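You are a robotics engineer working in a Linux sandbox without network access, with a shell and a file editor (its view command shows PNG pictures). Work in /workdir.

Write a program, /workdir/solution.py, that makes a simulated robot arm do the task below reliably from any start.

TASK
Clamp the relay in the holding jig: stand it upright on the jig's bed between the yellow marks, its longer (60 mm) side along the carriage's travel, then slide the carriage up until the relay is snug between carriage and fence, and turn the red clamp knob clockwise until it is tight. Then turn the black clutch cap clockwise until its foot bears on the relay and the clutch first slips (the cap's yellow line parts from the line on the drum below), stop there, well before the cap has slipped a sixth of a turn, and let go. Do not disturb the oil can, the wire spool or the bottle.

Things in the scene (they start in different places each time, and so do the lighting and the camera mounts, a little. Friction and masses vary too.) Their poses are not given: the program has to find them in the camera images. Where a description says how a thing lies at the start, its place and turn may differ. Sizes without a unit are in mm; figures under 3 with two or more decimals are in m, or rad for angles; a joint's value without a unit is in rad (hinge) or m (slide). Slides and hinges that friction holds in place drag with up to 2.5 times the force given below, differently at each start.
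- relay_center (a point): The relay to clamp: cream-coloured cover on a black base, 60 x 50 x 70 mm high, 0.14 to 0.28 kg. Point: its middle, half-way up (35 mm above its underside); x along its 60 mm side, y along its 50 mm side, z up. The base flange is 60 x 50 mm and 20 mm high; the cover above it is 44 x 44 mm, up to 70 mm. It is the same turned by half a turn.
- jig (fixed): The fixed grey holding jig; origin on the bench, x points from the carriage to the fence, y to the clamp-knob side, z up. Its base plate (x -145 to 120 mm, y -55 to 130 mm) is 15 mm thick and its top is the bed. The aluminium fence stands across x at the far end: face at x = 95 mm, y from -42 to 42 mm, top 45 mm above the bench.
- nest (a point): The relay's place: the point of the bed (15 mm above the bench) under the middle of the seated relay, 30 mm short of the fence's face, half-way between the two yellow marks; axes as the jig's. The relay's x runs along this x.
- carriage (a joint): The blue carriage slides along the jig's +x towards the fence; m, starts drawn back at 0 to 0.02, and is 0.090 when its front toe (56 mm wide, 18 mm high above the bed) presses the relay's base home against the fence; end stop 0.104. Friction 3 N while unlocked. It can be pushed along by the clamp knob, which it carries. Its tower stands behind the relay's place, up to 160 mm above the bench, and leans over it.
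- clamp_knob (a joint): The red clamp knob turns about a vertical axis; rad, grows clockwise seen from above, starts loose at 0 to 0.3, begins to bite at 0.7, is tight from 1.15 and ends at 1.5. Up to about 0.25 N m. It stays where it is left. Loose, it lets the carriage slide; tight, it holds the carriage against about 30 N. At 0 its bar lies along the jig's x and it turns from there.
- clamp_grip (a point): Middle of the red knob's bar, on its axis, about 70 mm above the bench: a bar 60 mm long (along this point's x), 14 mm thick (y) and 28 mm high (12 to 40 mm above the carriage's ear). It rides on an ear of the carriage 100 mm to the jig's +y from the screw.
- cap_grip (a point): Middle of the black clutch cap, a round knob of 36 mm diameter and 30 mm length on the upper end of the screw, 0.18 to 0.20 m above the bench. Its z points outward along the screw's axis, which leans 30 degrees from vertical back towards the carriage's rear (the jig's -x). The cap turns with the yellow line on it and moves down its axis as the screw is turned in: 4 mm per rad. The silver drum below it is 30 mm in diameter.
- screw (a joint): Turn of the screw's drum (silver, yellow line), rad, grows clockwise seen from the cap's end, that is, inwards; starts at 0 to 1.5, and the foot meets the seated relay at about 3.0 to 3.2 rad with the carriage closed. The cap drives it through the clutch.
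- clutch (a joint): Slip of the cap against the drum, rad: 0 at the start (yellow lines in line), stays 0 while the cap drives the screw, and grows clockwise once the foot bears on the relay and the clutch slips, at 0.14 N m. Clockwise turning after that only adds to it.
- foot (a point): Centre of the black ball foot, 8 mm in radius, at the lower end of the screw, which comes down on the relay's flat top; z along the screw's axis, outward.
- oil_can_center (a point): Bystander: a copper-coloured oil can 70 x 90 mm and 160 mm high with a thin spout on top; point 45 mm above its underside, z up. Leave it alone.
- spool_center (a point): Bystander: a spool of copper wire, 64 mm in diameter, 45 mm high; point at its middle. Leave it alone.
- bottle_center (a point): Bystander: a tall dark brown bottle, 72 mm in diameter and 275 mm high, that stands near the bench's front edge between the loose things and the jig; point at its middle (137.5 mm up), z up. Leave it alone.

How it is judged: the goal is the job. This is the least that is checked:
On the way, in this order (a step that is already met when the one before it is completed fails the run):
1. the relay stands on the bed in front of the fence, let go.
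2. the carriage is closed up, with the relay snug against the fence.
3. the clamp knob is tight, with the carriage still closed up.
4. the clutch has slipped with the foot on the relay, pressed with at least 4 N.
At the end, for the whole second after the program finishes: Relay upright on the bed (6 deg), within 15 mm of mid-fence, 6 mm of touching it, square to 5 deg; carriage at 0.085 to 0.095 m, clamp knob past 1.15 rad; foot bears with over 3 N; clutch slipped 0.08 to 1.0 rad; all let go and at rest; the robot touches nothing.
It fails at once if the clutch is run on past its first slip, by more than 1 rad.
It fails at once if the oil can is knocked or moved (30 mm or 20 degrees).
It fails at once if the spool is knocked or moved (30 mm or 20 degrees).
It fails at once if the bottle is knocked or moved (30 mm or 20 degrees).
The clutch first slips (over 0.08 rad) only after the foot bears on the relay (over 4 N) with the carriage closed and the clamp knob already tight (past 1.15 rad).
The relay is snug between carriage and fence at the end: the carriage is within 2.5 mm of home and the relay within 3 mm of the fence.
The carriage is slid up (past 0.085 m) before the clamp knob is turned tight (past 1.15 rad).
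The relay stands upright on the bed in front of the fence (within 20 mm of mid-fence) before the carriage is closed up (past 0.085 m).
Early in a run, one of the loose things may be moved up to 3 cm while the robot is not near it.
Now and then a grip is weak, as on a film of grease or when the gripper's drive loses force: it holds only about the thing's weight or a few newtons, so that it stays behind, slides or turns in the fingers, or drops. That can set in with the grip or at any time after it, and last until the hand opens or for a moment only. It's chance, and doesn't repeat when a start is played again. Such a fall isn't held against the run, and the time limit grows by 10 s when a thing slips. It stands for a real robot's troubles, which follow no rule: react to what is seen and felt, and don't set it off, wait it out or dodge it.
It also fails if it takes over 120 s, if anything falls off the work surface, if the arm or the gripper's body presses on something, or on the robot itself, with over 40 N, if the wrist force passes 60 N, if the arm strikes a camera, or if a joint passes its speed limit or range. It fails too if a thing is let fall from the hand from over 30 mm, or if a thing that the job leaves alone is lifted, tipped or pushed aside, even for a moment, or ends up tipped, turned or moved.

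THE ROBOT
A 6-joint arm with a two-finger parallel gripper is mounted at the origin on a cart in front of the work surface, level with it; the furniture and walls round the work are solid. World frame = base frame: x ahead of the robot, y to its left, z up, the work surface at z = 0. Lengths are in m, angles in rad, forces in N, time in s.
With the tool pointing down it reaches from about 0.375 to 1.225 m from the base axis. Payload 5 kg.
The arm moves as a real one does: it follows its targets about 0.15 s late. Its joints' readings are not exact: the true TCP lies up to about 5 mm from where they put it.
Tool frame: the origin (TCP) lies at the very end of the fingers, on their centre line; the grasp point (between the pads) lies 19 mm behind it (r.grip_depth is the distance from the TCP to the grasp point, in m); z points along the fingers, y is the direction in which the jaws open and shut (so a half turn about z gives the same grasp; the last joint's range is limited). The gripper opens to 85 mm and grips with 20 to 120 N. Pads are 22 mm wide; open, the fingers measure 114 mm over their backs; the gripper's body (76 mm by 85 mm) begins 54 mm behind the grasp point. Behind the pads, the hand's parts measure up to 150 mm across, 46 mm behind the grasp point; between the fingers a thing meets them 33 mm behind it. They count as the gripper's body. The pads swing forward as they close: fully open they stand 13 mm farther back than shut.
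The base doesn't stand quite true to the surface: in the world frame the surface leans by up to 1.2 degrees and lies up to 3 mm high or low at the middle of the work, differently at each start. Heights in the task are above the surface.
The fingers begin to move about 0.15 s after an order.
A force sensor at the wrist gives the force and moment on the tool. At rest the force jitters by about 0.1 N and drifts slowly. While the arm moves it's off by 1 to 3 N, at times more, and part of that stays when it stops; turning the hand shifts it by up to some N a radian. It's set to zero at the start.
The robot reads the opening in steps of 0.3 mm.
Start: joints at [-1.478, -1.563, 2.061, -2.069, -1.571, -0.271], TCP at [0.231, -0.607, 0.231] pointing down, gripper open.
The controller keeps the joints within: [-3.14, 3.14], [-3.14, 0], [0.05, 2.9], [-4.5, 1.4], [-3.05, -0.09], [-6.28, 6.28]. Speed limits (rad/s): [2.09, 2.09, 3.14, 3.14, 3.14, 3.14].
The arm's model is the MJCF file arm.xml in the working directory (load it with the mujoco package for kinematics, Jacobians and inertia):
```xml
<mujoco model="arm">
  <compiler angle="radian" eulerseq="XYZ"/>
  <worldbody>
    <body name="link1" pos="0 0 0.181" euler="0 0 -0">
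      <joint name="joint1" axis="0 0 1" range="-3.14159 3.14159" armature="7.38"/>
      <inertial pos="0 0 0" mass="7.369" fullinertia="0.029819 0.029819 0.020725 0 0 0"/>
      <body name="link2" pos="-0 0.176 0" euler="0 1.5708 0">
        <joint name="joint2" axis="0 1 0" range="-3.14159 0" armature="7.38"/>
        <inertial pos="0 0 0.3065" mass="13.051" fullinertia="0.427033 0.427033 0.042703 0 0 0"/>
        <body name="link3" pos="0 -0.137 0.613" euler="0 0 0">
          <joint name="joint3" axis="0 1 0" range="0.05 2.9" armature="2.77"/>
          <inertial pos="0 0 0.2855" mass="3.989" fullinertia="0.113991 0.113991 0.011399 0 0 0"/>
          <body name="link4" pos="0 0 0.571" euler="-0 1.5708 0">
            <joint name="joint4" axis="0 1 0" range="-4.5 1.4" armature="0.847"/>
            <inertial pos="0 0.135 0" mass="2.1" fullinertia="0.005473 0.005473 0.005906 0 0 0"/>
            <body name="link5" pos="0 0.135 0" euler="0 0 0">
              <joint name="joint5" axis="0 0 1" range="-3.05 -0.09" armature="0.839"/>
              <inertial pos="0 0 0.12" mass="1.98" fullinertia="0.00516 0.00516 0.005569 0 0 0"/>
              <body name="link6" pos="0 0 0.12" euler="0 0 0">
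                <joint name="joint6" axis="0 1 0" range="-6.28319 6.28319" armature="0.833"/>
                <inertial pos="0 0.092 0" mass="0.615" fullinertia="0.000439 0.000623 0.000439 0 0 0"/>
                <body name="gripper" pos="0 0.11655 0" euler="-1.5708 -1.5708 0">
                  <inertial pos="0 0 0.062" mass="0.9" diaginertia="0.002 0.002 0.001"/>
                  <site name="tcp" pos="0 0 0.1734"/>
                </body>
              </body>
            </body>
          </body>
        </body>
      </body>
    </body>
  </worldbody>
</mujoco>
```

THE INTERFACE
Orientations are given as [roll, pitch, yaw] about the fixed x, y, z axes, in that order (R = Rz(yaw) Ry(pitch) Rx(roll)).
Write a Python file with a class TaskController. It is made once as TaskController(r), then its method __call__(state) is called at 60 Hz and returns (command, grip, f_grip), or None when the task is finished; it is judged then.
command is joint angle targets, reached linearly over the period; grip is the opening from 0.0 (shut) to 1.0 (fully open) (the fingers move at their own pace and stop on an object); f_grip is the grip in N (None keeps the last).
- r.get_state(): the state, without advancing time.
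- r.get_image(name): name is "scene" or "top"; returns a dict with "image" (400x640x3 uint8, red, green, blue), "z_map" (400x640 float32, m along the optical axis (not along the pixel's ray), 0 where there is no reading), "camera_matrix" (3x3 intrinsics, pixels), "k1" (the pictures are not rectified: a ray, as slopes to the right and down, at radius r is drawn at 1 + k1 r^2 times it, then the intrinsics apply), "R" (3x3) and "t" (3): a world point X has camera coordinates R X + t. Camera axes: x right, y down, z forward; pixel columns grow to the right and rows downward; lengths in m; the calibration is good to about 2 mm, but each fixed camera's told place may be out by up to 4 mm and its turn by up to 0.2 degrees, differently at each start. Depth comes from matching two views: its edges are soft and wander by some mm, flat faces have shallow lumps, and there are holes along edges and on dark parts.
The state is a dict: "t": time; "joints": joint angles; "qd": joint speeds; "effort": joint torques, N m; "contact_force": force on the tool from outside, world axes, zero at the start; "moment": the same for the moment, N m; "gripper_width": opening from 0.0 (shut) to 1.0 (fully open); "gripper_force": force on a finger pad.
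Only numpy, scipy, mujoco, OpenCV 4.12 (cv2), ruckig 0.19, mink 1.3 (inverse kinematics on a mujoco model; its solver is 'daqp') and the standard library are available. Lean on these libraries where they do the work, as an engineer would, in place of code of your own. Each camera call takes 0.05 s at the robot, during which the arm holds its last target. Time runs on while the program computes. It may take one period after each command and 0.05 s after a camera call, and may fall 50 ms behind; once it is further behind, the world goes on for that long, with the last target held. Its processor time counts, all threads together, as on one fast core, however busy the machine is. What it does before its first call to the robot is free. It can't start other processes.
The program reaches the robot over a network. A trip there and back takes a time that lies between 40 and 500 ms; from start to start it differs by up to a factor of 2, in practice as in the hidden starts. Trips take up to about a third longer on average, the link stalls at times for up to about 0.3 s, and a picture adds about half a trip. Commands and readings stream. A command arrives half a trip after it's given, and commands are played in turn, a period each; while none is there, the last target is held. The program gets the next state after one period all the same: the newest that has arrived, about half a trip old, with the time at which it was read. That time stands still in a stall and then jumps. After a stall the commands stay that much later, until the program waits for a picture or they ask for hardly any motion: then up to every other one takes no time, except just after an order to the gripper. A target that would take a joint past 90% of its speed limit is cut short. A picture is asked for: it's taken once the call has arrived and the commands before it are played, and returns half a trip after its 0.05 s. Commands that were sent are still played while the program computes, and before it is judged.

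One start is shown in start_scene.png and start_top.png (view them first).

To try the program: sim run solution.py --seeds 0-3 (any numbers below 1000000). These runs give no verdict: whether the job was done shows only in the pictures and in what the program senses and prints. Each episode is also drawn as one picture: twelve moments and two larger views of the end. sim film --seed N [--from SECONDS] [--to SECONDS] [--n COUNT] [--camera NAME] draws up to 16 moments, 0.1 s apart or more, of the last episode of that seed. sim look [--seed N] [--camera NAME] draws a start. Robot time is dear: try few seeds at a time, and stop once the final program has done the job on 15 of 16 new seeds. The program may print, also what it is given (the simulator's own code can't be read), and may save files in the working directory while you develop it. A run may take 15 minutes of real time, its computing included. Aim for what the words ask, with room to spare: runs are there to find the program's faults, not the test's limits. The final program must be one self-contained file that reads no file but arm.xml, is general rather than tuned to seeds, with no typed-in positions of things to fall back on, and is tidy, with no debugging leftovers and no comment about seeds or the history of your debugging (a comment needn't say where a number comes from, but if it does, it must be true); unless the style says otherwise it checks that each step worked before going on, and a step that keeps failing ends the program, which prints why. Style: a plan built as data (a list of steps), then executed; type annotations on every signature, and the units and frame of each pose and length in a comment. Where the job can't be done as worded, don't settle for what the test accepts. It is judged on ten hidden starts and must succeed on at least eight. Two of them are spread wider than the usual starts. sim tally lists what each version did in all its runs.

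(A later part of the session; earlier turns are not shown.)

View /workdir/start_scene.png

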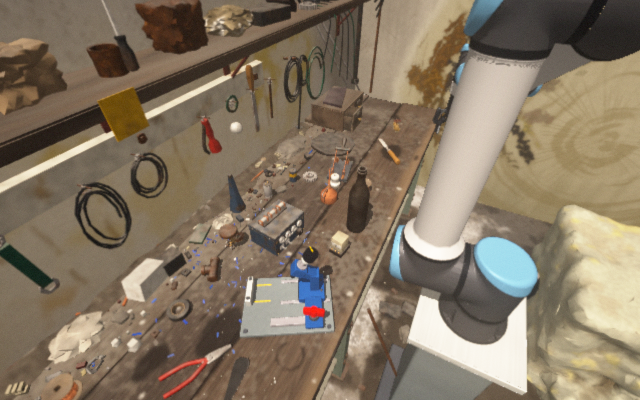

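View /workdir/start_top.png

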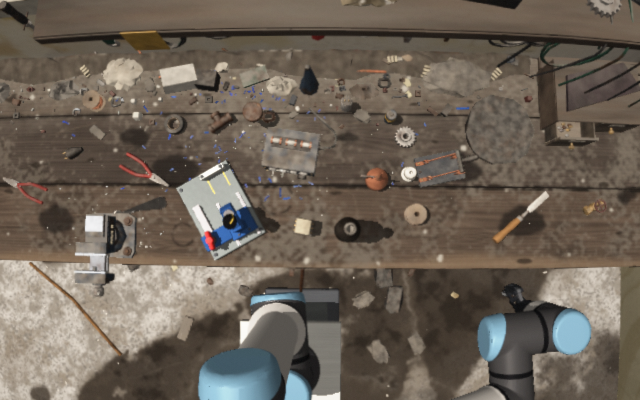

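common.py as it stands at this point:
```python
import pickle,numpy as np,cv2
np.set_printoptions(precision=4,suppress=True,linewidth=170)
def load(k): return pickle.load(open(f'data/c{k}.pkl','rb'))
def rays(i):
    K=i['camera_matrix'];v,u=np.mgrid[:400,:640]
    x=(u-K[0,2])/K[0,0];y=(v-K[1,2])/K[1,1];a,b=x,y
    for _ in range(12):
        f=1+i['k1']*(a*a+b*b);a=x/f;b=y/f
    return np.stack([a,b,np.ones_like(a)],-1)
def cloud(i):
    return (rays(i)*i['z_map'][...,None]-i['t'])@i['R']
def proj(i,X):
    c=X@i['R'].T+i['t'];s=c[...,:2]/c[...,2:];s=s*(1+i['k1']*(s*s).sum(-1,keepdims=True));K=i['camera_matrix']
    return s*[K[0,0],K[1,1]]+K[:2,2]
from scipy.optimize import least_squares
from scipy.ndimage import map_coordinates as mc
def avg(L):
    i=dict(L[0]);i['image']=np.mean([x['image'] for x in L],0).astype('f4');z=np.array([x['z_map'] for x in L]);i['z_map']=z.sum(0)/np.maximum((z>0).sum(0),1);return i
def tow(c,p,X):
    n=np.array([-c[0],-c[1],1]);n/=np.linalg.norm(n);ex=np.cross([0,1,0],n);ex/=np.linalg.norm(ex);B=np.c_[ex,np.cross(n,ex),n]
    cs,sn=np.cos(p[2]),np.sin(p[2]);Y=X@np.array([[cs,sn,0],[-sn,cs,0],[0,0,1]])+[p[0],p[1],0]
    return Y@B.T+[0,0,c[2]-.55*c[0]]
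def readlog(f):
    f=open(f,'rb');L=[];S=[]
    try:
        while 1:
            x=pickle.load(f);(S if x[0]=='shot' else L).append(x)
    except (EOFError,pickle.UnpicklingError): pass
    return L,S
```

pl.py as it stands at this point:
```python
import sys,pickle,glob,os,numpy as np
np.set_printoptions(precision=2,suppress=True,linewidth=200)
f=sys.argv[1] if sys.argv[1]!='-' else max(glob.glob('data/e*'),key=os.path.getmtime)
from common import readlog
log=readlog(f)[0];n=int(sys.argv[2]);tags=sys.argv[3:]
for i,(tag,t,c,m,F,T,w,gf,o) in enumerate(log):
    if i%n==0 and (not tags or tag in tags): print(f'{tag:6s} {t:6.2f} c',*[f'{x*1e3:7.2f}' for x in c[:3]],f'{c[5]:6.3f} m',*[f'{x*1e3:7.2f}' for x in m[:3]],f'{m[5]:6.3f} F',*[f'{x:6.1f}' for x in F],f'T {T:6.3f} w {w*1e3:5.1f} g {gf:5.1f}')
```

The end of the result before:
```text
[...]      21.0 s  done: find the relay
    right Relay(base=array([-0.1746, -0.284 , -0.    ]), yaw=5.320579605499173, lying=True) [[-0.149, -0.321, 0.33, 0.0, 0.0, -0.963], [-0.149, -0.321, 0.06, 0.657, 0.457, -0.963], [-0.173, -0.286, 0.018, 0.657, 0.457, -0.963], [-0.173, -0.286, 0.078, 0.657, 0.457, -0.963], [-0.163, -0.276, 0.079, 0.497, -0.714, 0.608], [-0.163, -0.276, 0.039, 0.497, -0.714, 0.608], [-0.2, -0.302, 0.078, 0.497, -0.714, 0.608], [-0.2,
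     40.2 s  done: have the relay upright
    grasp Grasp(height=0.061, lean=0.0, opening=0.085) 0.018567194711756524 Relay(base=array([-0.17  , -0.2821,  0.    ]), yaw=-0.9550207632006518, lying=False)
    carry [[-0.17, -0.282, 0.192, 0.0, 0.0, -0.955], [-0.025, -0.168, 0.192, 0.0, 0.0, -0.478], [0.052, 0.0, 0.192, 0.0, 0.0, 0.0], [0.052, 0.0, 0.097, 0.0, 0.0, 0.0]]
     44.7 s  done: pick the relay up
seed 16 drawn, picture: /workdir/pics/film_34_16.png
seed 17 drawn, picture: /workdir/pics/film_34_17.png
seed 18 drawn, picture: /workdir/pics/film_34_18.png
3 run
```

```bash
cd /workdir; python - <<'E'
from common import *
import glob
for f in glob.glob('data/e*'):
    L,S=readlog(f)
    for tag in ('find','have','pick'):
        R=[l for l in L if l[0]==tag]
        if R: l=max(R,key=lambda l:np.linalg.norm(l[4]));print(f,tag,R[0][1],R[-1][1],'peak at',round(l[1],1),l[4],l[3],l[6])
E
python pl.py data/e81401269.pkl 14 have | cut -c1-140 | sed -n 12,66p; sim film --seed 18 --from 21 --to 40 --n 12 --camera scene;  cp pics/$(ls -t pics | head -1) a.png
```

View /workdir/a.png

```text
data/e12458559.pkl find 4.1583 15.6083 peak at 11.4 [-0.3825  1.702  -4.17  ] [-0.3092 -0.3695  0.0868 -0.1867 -0.8081  2.9085] 0.07603021077283373
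data/e81401269.pkl find 4.1917 20.35 peak at 12.8 [ 0.5902 -0.7085 -4.4443] [-0.1704 -0.2703  0.0475  0.5267 -0.6928  0.6488] 0.04440702576112412
data/e81401269.pkl have 21.0417 39.7333 peak at 35.1 [-4.7667  7.1365 60.6045] [-0.1618 -0.2773  0.051   0.4947 -0.7177  0.6086] 0.04440702576112412
data/e81401269.pkl pick 40.1667 44.7 peak at 43.8 [-0.6131  0.0903  6.1797] [-0.1698 -0.2823  0.0425 -0.0004 -0.0003 -0.955 ] 0.04440702576112412
data/e170538932.pkl find 4.425 19.9917 peak at 11.9 [-0.5288  0.5254  5.7814] [-0.4142 -0.4275  0.0391  0.7177  0.4915 -0.9705] 0.04440702576112412
data/e170538932.pkl have 20.975 41.0583 peak at 36.1 [ 0.0757 10.7536 49.0676] [-0.4085 -0.4262  0.0484  0.7622  0.4206 -1.0667] 0.044070608899297425
data/e170538932.pkl pick 41.5917 46.2667 peak at 45.3 [-0.2107 -0.7536  5.8297] [-0.4046 -0.4254  0.0366 -0.0006 -0.0001  0.5019] 0.044070608899297425
have    23.88 c -148.52 -321.41  133.82 -0.963 m -148.20 -321.78  268.09 -0.962 F   -0.5   -1.2    0.8 T -0.006 w  76.0 g   0.0
have    24.11 c -148.52 -321.41   70.42 -0.963 m -148.18 -321.87  201.07 -0.963 F   -0.4   -0.7    0.7 T -0.008 w  76.0 g   0.0
have    24.36 c -148.62 -321.27   59.60 -0.963 m -148.21 -321.81  129.56 -0.963 F   -0.6   -0.1    0.4 T  0.000 w  76.0 g   0.0
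have    24.55 c -155.12 -311.93   48.55 -0.963 m -148.44 -321.60   79.17 -0.963 F   -0.0   -0.6   -0.9 T  0.005 w  76.0 g   0.0
have    24.81 c -162.76 -300.96   35.57 -0.963 m -149.35 -320.32   58.72 -0.963 F    0.2   -0.7    0.9 T  0.005 w  76.0 g   0.0
have    25.04 c -170.40 -289.99   22.58 -0.963 m -155.50 -311.38   47.84 -0.963 F    0.1   -0.6    0.6 T -0.001 w  76.0 g   0.0
have    25.25 c -173.11 -286.09   17.97 -0.963 m -162.21 -301.72   36.43 -0.963 F   -0.1   -0.5    0.7 T  0.004 w  76.0 g   0.0
have    25.52 c -173.11 -286.09   17.97 -0.963 m -170.81 -289.38   21.88 -0.963 F   -0.2   -0.1    0.3 T -0.001 w  76.0 g   0.0
have    25.75 c -173.11 -286.09   17.97 -0.963 m -173.05 -286.15   18.11 -0.963 F   -0.1   -0.1    0.6 T  0.005 w  64.6 g   0.0
have    25.98 c -173.11 -286.09   19.97 -0.963 m -173.06 -286.13   18.10 -0.963 F   -0.4    0.2    4.6 T -0.033 w  44.4 g  52.5
have    26.21 c -173.11 -286.09   51.15 -0.963 m -173.07 -286.13   18.09 -0.963 F   -0.4    0.1    4.4 T -0.032 w  44.4 g  52.5
have    26.43 c -173.11 -286.09   77.59 -0.963 m -173.33 -285.88   22.57 -0.963 F   -0.1   -0.5   -3.4 T -0.002 w  44.4 g  52.3
have    26.67 c -173.11 -286.09   77.97 -0.963 m -173.14 -286.07   52.85 -0.963 F   -1.1   -0.4   -2.5 T  0.001 w  44.4 g  52.3
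have    26.91 c -173.11 -286.09   77.97 -0.963 m -172.94 -286.27   76.20 -0.963 F   -0.1   -0.1   -1.3 T -0.004 w  44.4 g  52.3
have    27.14 c -173.07 -286.05   77.98 -0.956 m -173.12 -286.06   77.82 -0.963 F   -0.2   -0.2   -2.3 T  0.002 w  44.4 g  52.3
have    27.38 c -172.03 -285.00   78.07 -0.796 m -173.14 -286.05   77.88 -0.963 F   -0.2   -0.1   -2.3 T  0.168 w  44.4 g  52.3
have    27.56 c -170.56 -283.54   78.21 -0.573 m -173.05 -286.00   77.82 -0.954 F    0.0   -0.1   -2.4 T  0.378 w  44.4 g  52.4
have    27.82 c -169.10 -282.07   78.35 -0.349 m -171.99 -284.89   77.82 -0.793 F    0.1   -0.5   -2.1 T  0.515 w  44.4 g  52.5
have    28.07 c -167.64 -280.61   78.49 -0.125 m -170.57 -283.37   78.02 -0.564 F    0.0   -0.6   -2.8 T  0.529 w  44.4 g  52.5
have    28.32 c -166.18 -279.14   78.63  0.099 m -169.06 -281.83   78.13 -0.333 F   -0.1   -0.6   -2.6 T  0.530 w  44.4 g  52.5
have    28.56 c -164.72 -277.67   78.77  0.322 m -167.56 -280.30   78.26 -0.101 F    0.3   -0.5   -3.1 T  0.513 w  44.4 g  52.5
have    28.77 c -163.30 -276.25   78.90  0.540 m -166.33 -279.08   78.38  0.088 F    0.5   -1.0   -2.5 T  0.517 w  44.4 g  52.5
have    29.01 c -162.86 -275.80   78.94  0.608 m -164.81 -277.52   78.44  0.315 F    0.4   -0.7   -3.1 T  0.349 w  44.4 g  52.5
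have    29.25 c -162.86 -275.80   78.94  0.608 m -163.46 -275.92   78.51  0.533 F    0.1   -1.0   -3.2 T  0.134 w  44.4 g  52.6
have    29.48 c -162.86 -275.80   78.94  0.608 m -163.04 -275.60   78.72  0.604 F    0.8   -0.8   -3.0 T  0.025 w  44.4 g  52.6
have    29.70 c -162.86 -275.80   77.94  0.608 m -162.94 -275.66   78.81  0.608 F    0.0   -0.1    0.0 T -0.000 w  44.4 g  52.6
have    29.95 c -162.86 -275.80   76.23  0.608 m -162.92 -275.69   78.84  0.608 F   -0.0   -0.1    0.0 T  0.001 w  44.4 g  52.6
have    30.18 c -162.86 -275.80   75.18  0.608 m -162.91 -275.69   77.71  0.608 F   -0.0   -0.2    0.1 T -0.002 w  44.4 g  52.6
have    30.41 c -162.86 -275.80   73.57  0.608 m -162.93 -275.67   76.17  0.608 F   -0.2   -0.0    0.0 T -0.003 w  44.4 g  52.6
have    30.65 c -162.86 -275.80   72.07  0.608 m -162.92 -275.69   74.67  0.608 F   -0.2   -0.2    0.0 T -0.003 w  44.4 g  52.6
have    30.87 c -162.86 -275.80   70.91  0.608 m -162.92 -275.67   73.51  0.608 F   -0.2    0.0    0.3 T -0.005 w  44.4 g  52.6
have    31.06 c -162.86 -275.80   69.77  0.608 m -162.93 -275.68   72.37  0.608 F   -0.2   -0.0    0.2 T -0.001 w  44.4 g  52.6
have    31.31 c -162.86 -275.80   68.24  0.608 m -162.92 -275.68   70.84  0.608 F   -0.2   -0.1    0.3 T -0.001 w  44.4 g  52.6
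have    31.54 c -162.86 -275.80   66.87  0.608 m -162.93 -275.70   69.47  0.608 F   -0.2   -0.3    0.3 T -0.001 w  44.4 g  52.6
have    31.79 c -162.86 -275.80   65.56  0.608 m -162.93 -275.71   68.16  0.608 F   -0.1   -0.1    0.3 T -0.007 w  44.4 g  52.6
have    31.93 c -162.86 -275.80   64.75  0.608 m -162.92 -275.69   67.35  0.608 F   -0.3    0.0    0.3 T -0.009 w  44.4 g  52.6
have    32.29 c -162.86 -275.80   63.01  0.608 m -162.93 -275.69   65.61  0.608 F   -0.2    0.1    0.2 T -0.011 w  44.4 g  52.6
have    32.50 c -162.86 -275.80   62.14  0.608 m -162.92 -275.68   64.74  0.608 F   -0.2    0.2    0.2 T -0.012 w  44.4 g  52.6
have    32.74 c -162.86 -275.80   60.45  0.608 m -162.93 -275.68   63.05  0.608 F   -0.1    0.2    0.1 T -0.014 w  44.4 g  52.6
have    32.98 c -162.86 -275.80   59.28  0.608 m -162.92 -275.69   61.88  0.608 F   -0.1    0.2    0.3 T -0.013 w  44.4 g  52.6
have    33.22 c -162.86 -275.80   57.66  0.608 m -162.92 -275.69   60.26  0.608 F   -0.1    0.2    0.2 T -0.010 w  44.4 g  52.6
have    33.45 c -162.86 -275.80   56.42  0.608 m -162.92 -275.70   59.02  0.608 F   -0.2   -0.0    0.3 T -0.011 w  44.4 g  52.6
have    33.67 c -162.86 -275.80   55.09  0.608 m -162.93 -275.68   57.69  0.608 F   -0.1    0.0    0.1 T -0.006 w  44.4 g  52.6
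have    33.89 c -162.86 -275.80   53.77  0.608 m -162.92 -275.68   56.37  0.608 F   -0.1    0.0    0.3 T -0.007 w  44.4 g  52.6
have    34.15 c -162.86 -275.80   52.26  0.608 m -162.92 -275.67   54.86  0.608 F   -0.3    0.0    0.3 T -0.010 w  44.4 g  52.6
have    34.36 c -162.86 -275.80   50.96  0.608 m -162.92 -275.68   53.56  0.608 F   -0.2   -0.1    0.3 T -0.009 w  44.4 g  52.6
have    34.59 c -162.86 -275.80   49.53  0.608 m -162.93 -275.69   52.13  0.608 F   -0.2   -0.2    0.3 T -0.007 w  44.4 g  52.6
have    34.86 c -162.74 -275.85   50.82  0.608 m -162.46 -276.21   51.25  0.608 F   -2.6    3.3   24.4 T -0.186 w  44.4 g  54.6
have    35.08 c -162.16 -276.67   50.73  0.608 m -161.87 -277.11   50.90  0.608 F   -4.6    6.9   55.5 T -0.436 w  44.4 g  56.9
have    35.30 c -162.22 -276.89   51.04  0.608 m -162.22 -276.96   51.41  0.609 F    2.3   -2.0   18.5 T  0.044 w  44.4 g  53.9
have    35.54 c -162.22 -276.89   51.04  0.608 m -161.81 -277.30   51.34  0.608 F   -3.6    2.2   24.1 T -0.199 w  44.4 g  54.3
have    35.76 c -162.22 -276.89   51.04  0.608 m -162.12 -277.15   51.22  0.608 F   -0.3    0.0    9.1 T -0.023 w  50.1 g   0.0
have    36.01 c -163.66 -277.83   52.05  0.608 m -162.20 -276.90   51.06  0.608 F   -0.1   -0.1    2.9 T -0.008 w  76.0 g   0.0
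have    36.25 c -186.20 -292.62   67.70  0.608 m -162.22 -276.90   51.05  0.608 F   -0.0   -0.2    2.9 T -0.004 w  76.0 g   0.0
have    36.48 c -200.49 -302.00   77.63  0.608 m -168.01 -280.41   54.87  0.608 F    0.6    1.0    1.9 T -0.004 w  76.0 g   0.0
picture: /workdir/pics/part_3_18.png
```

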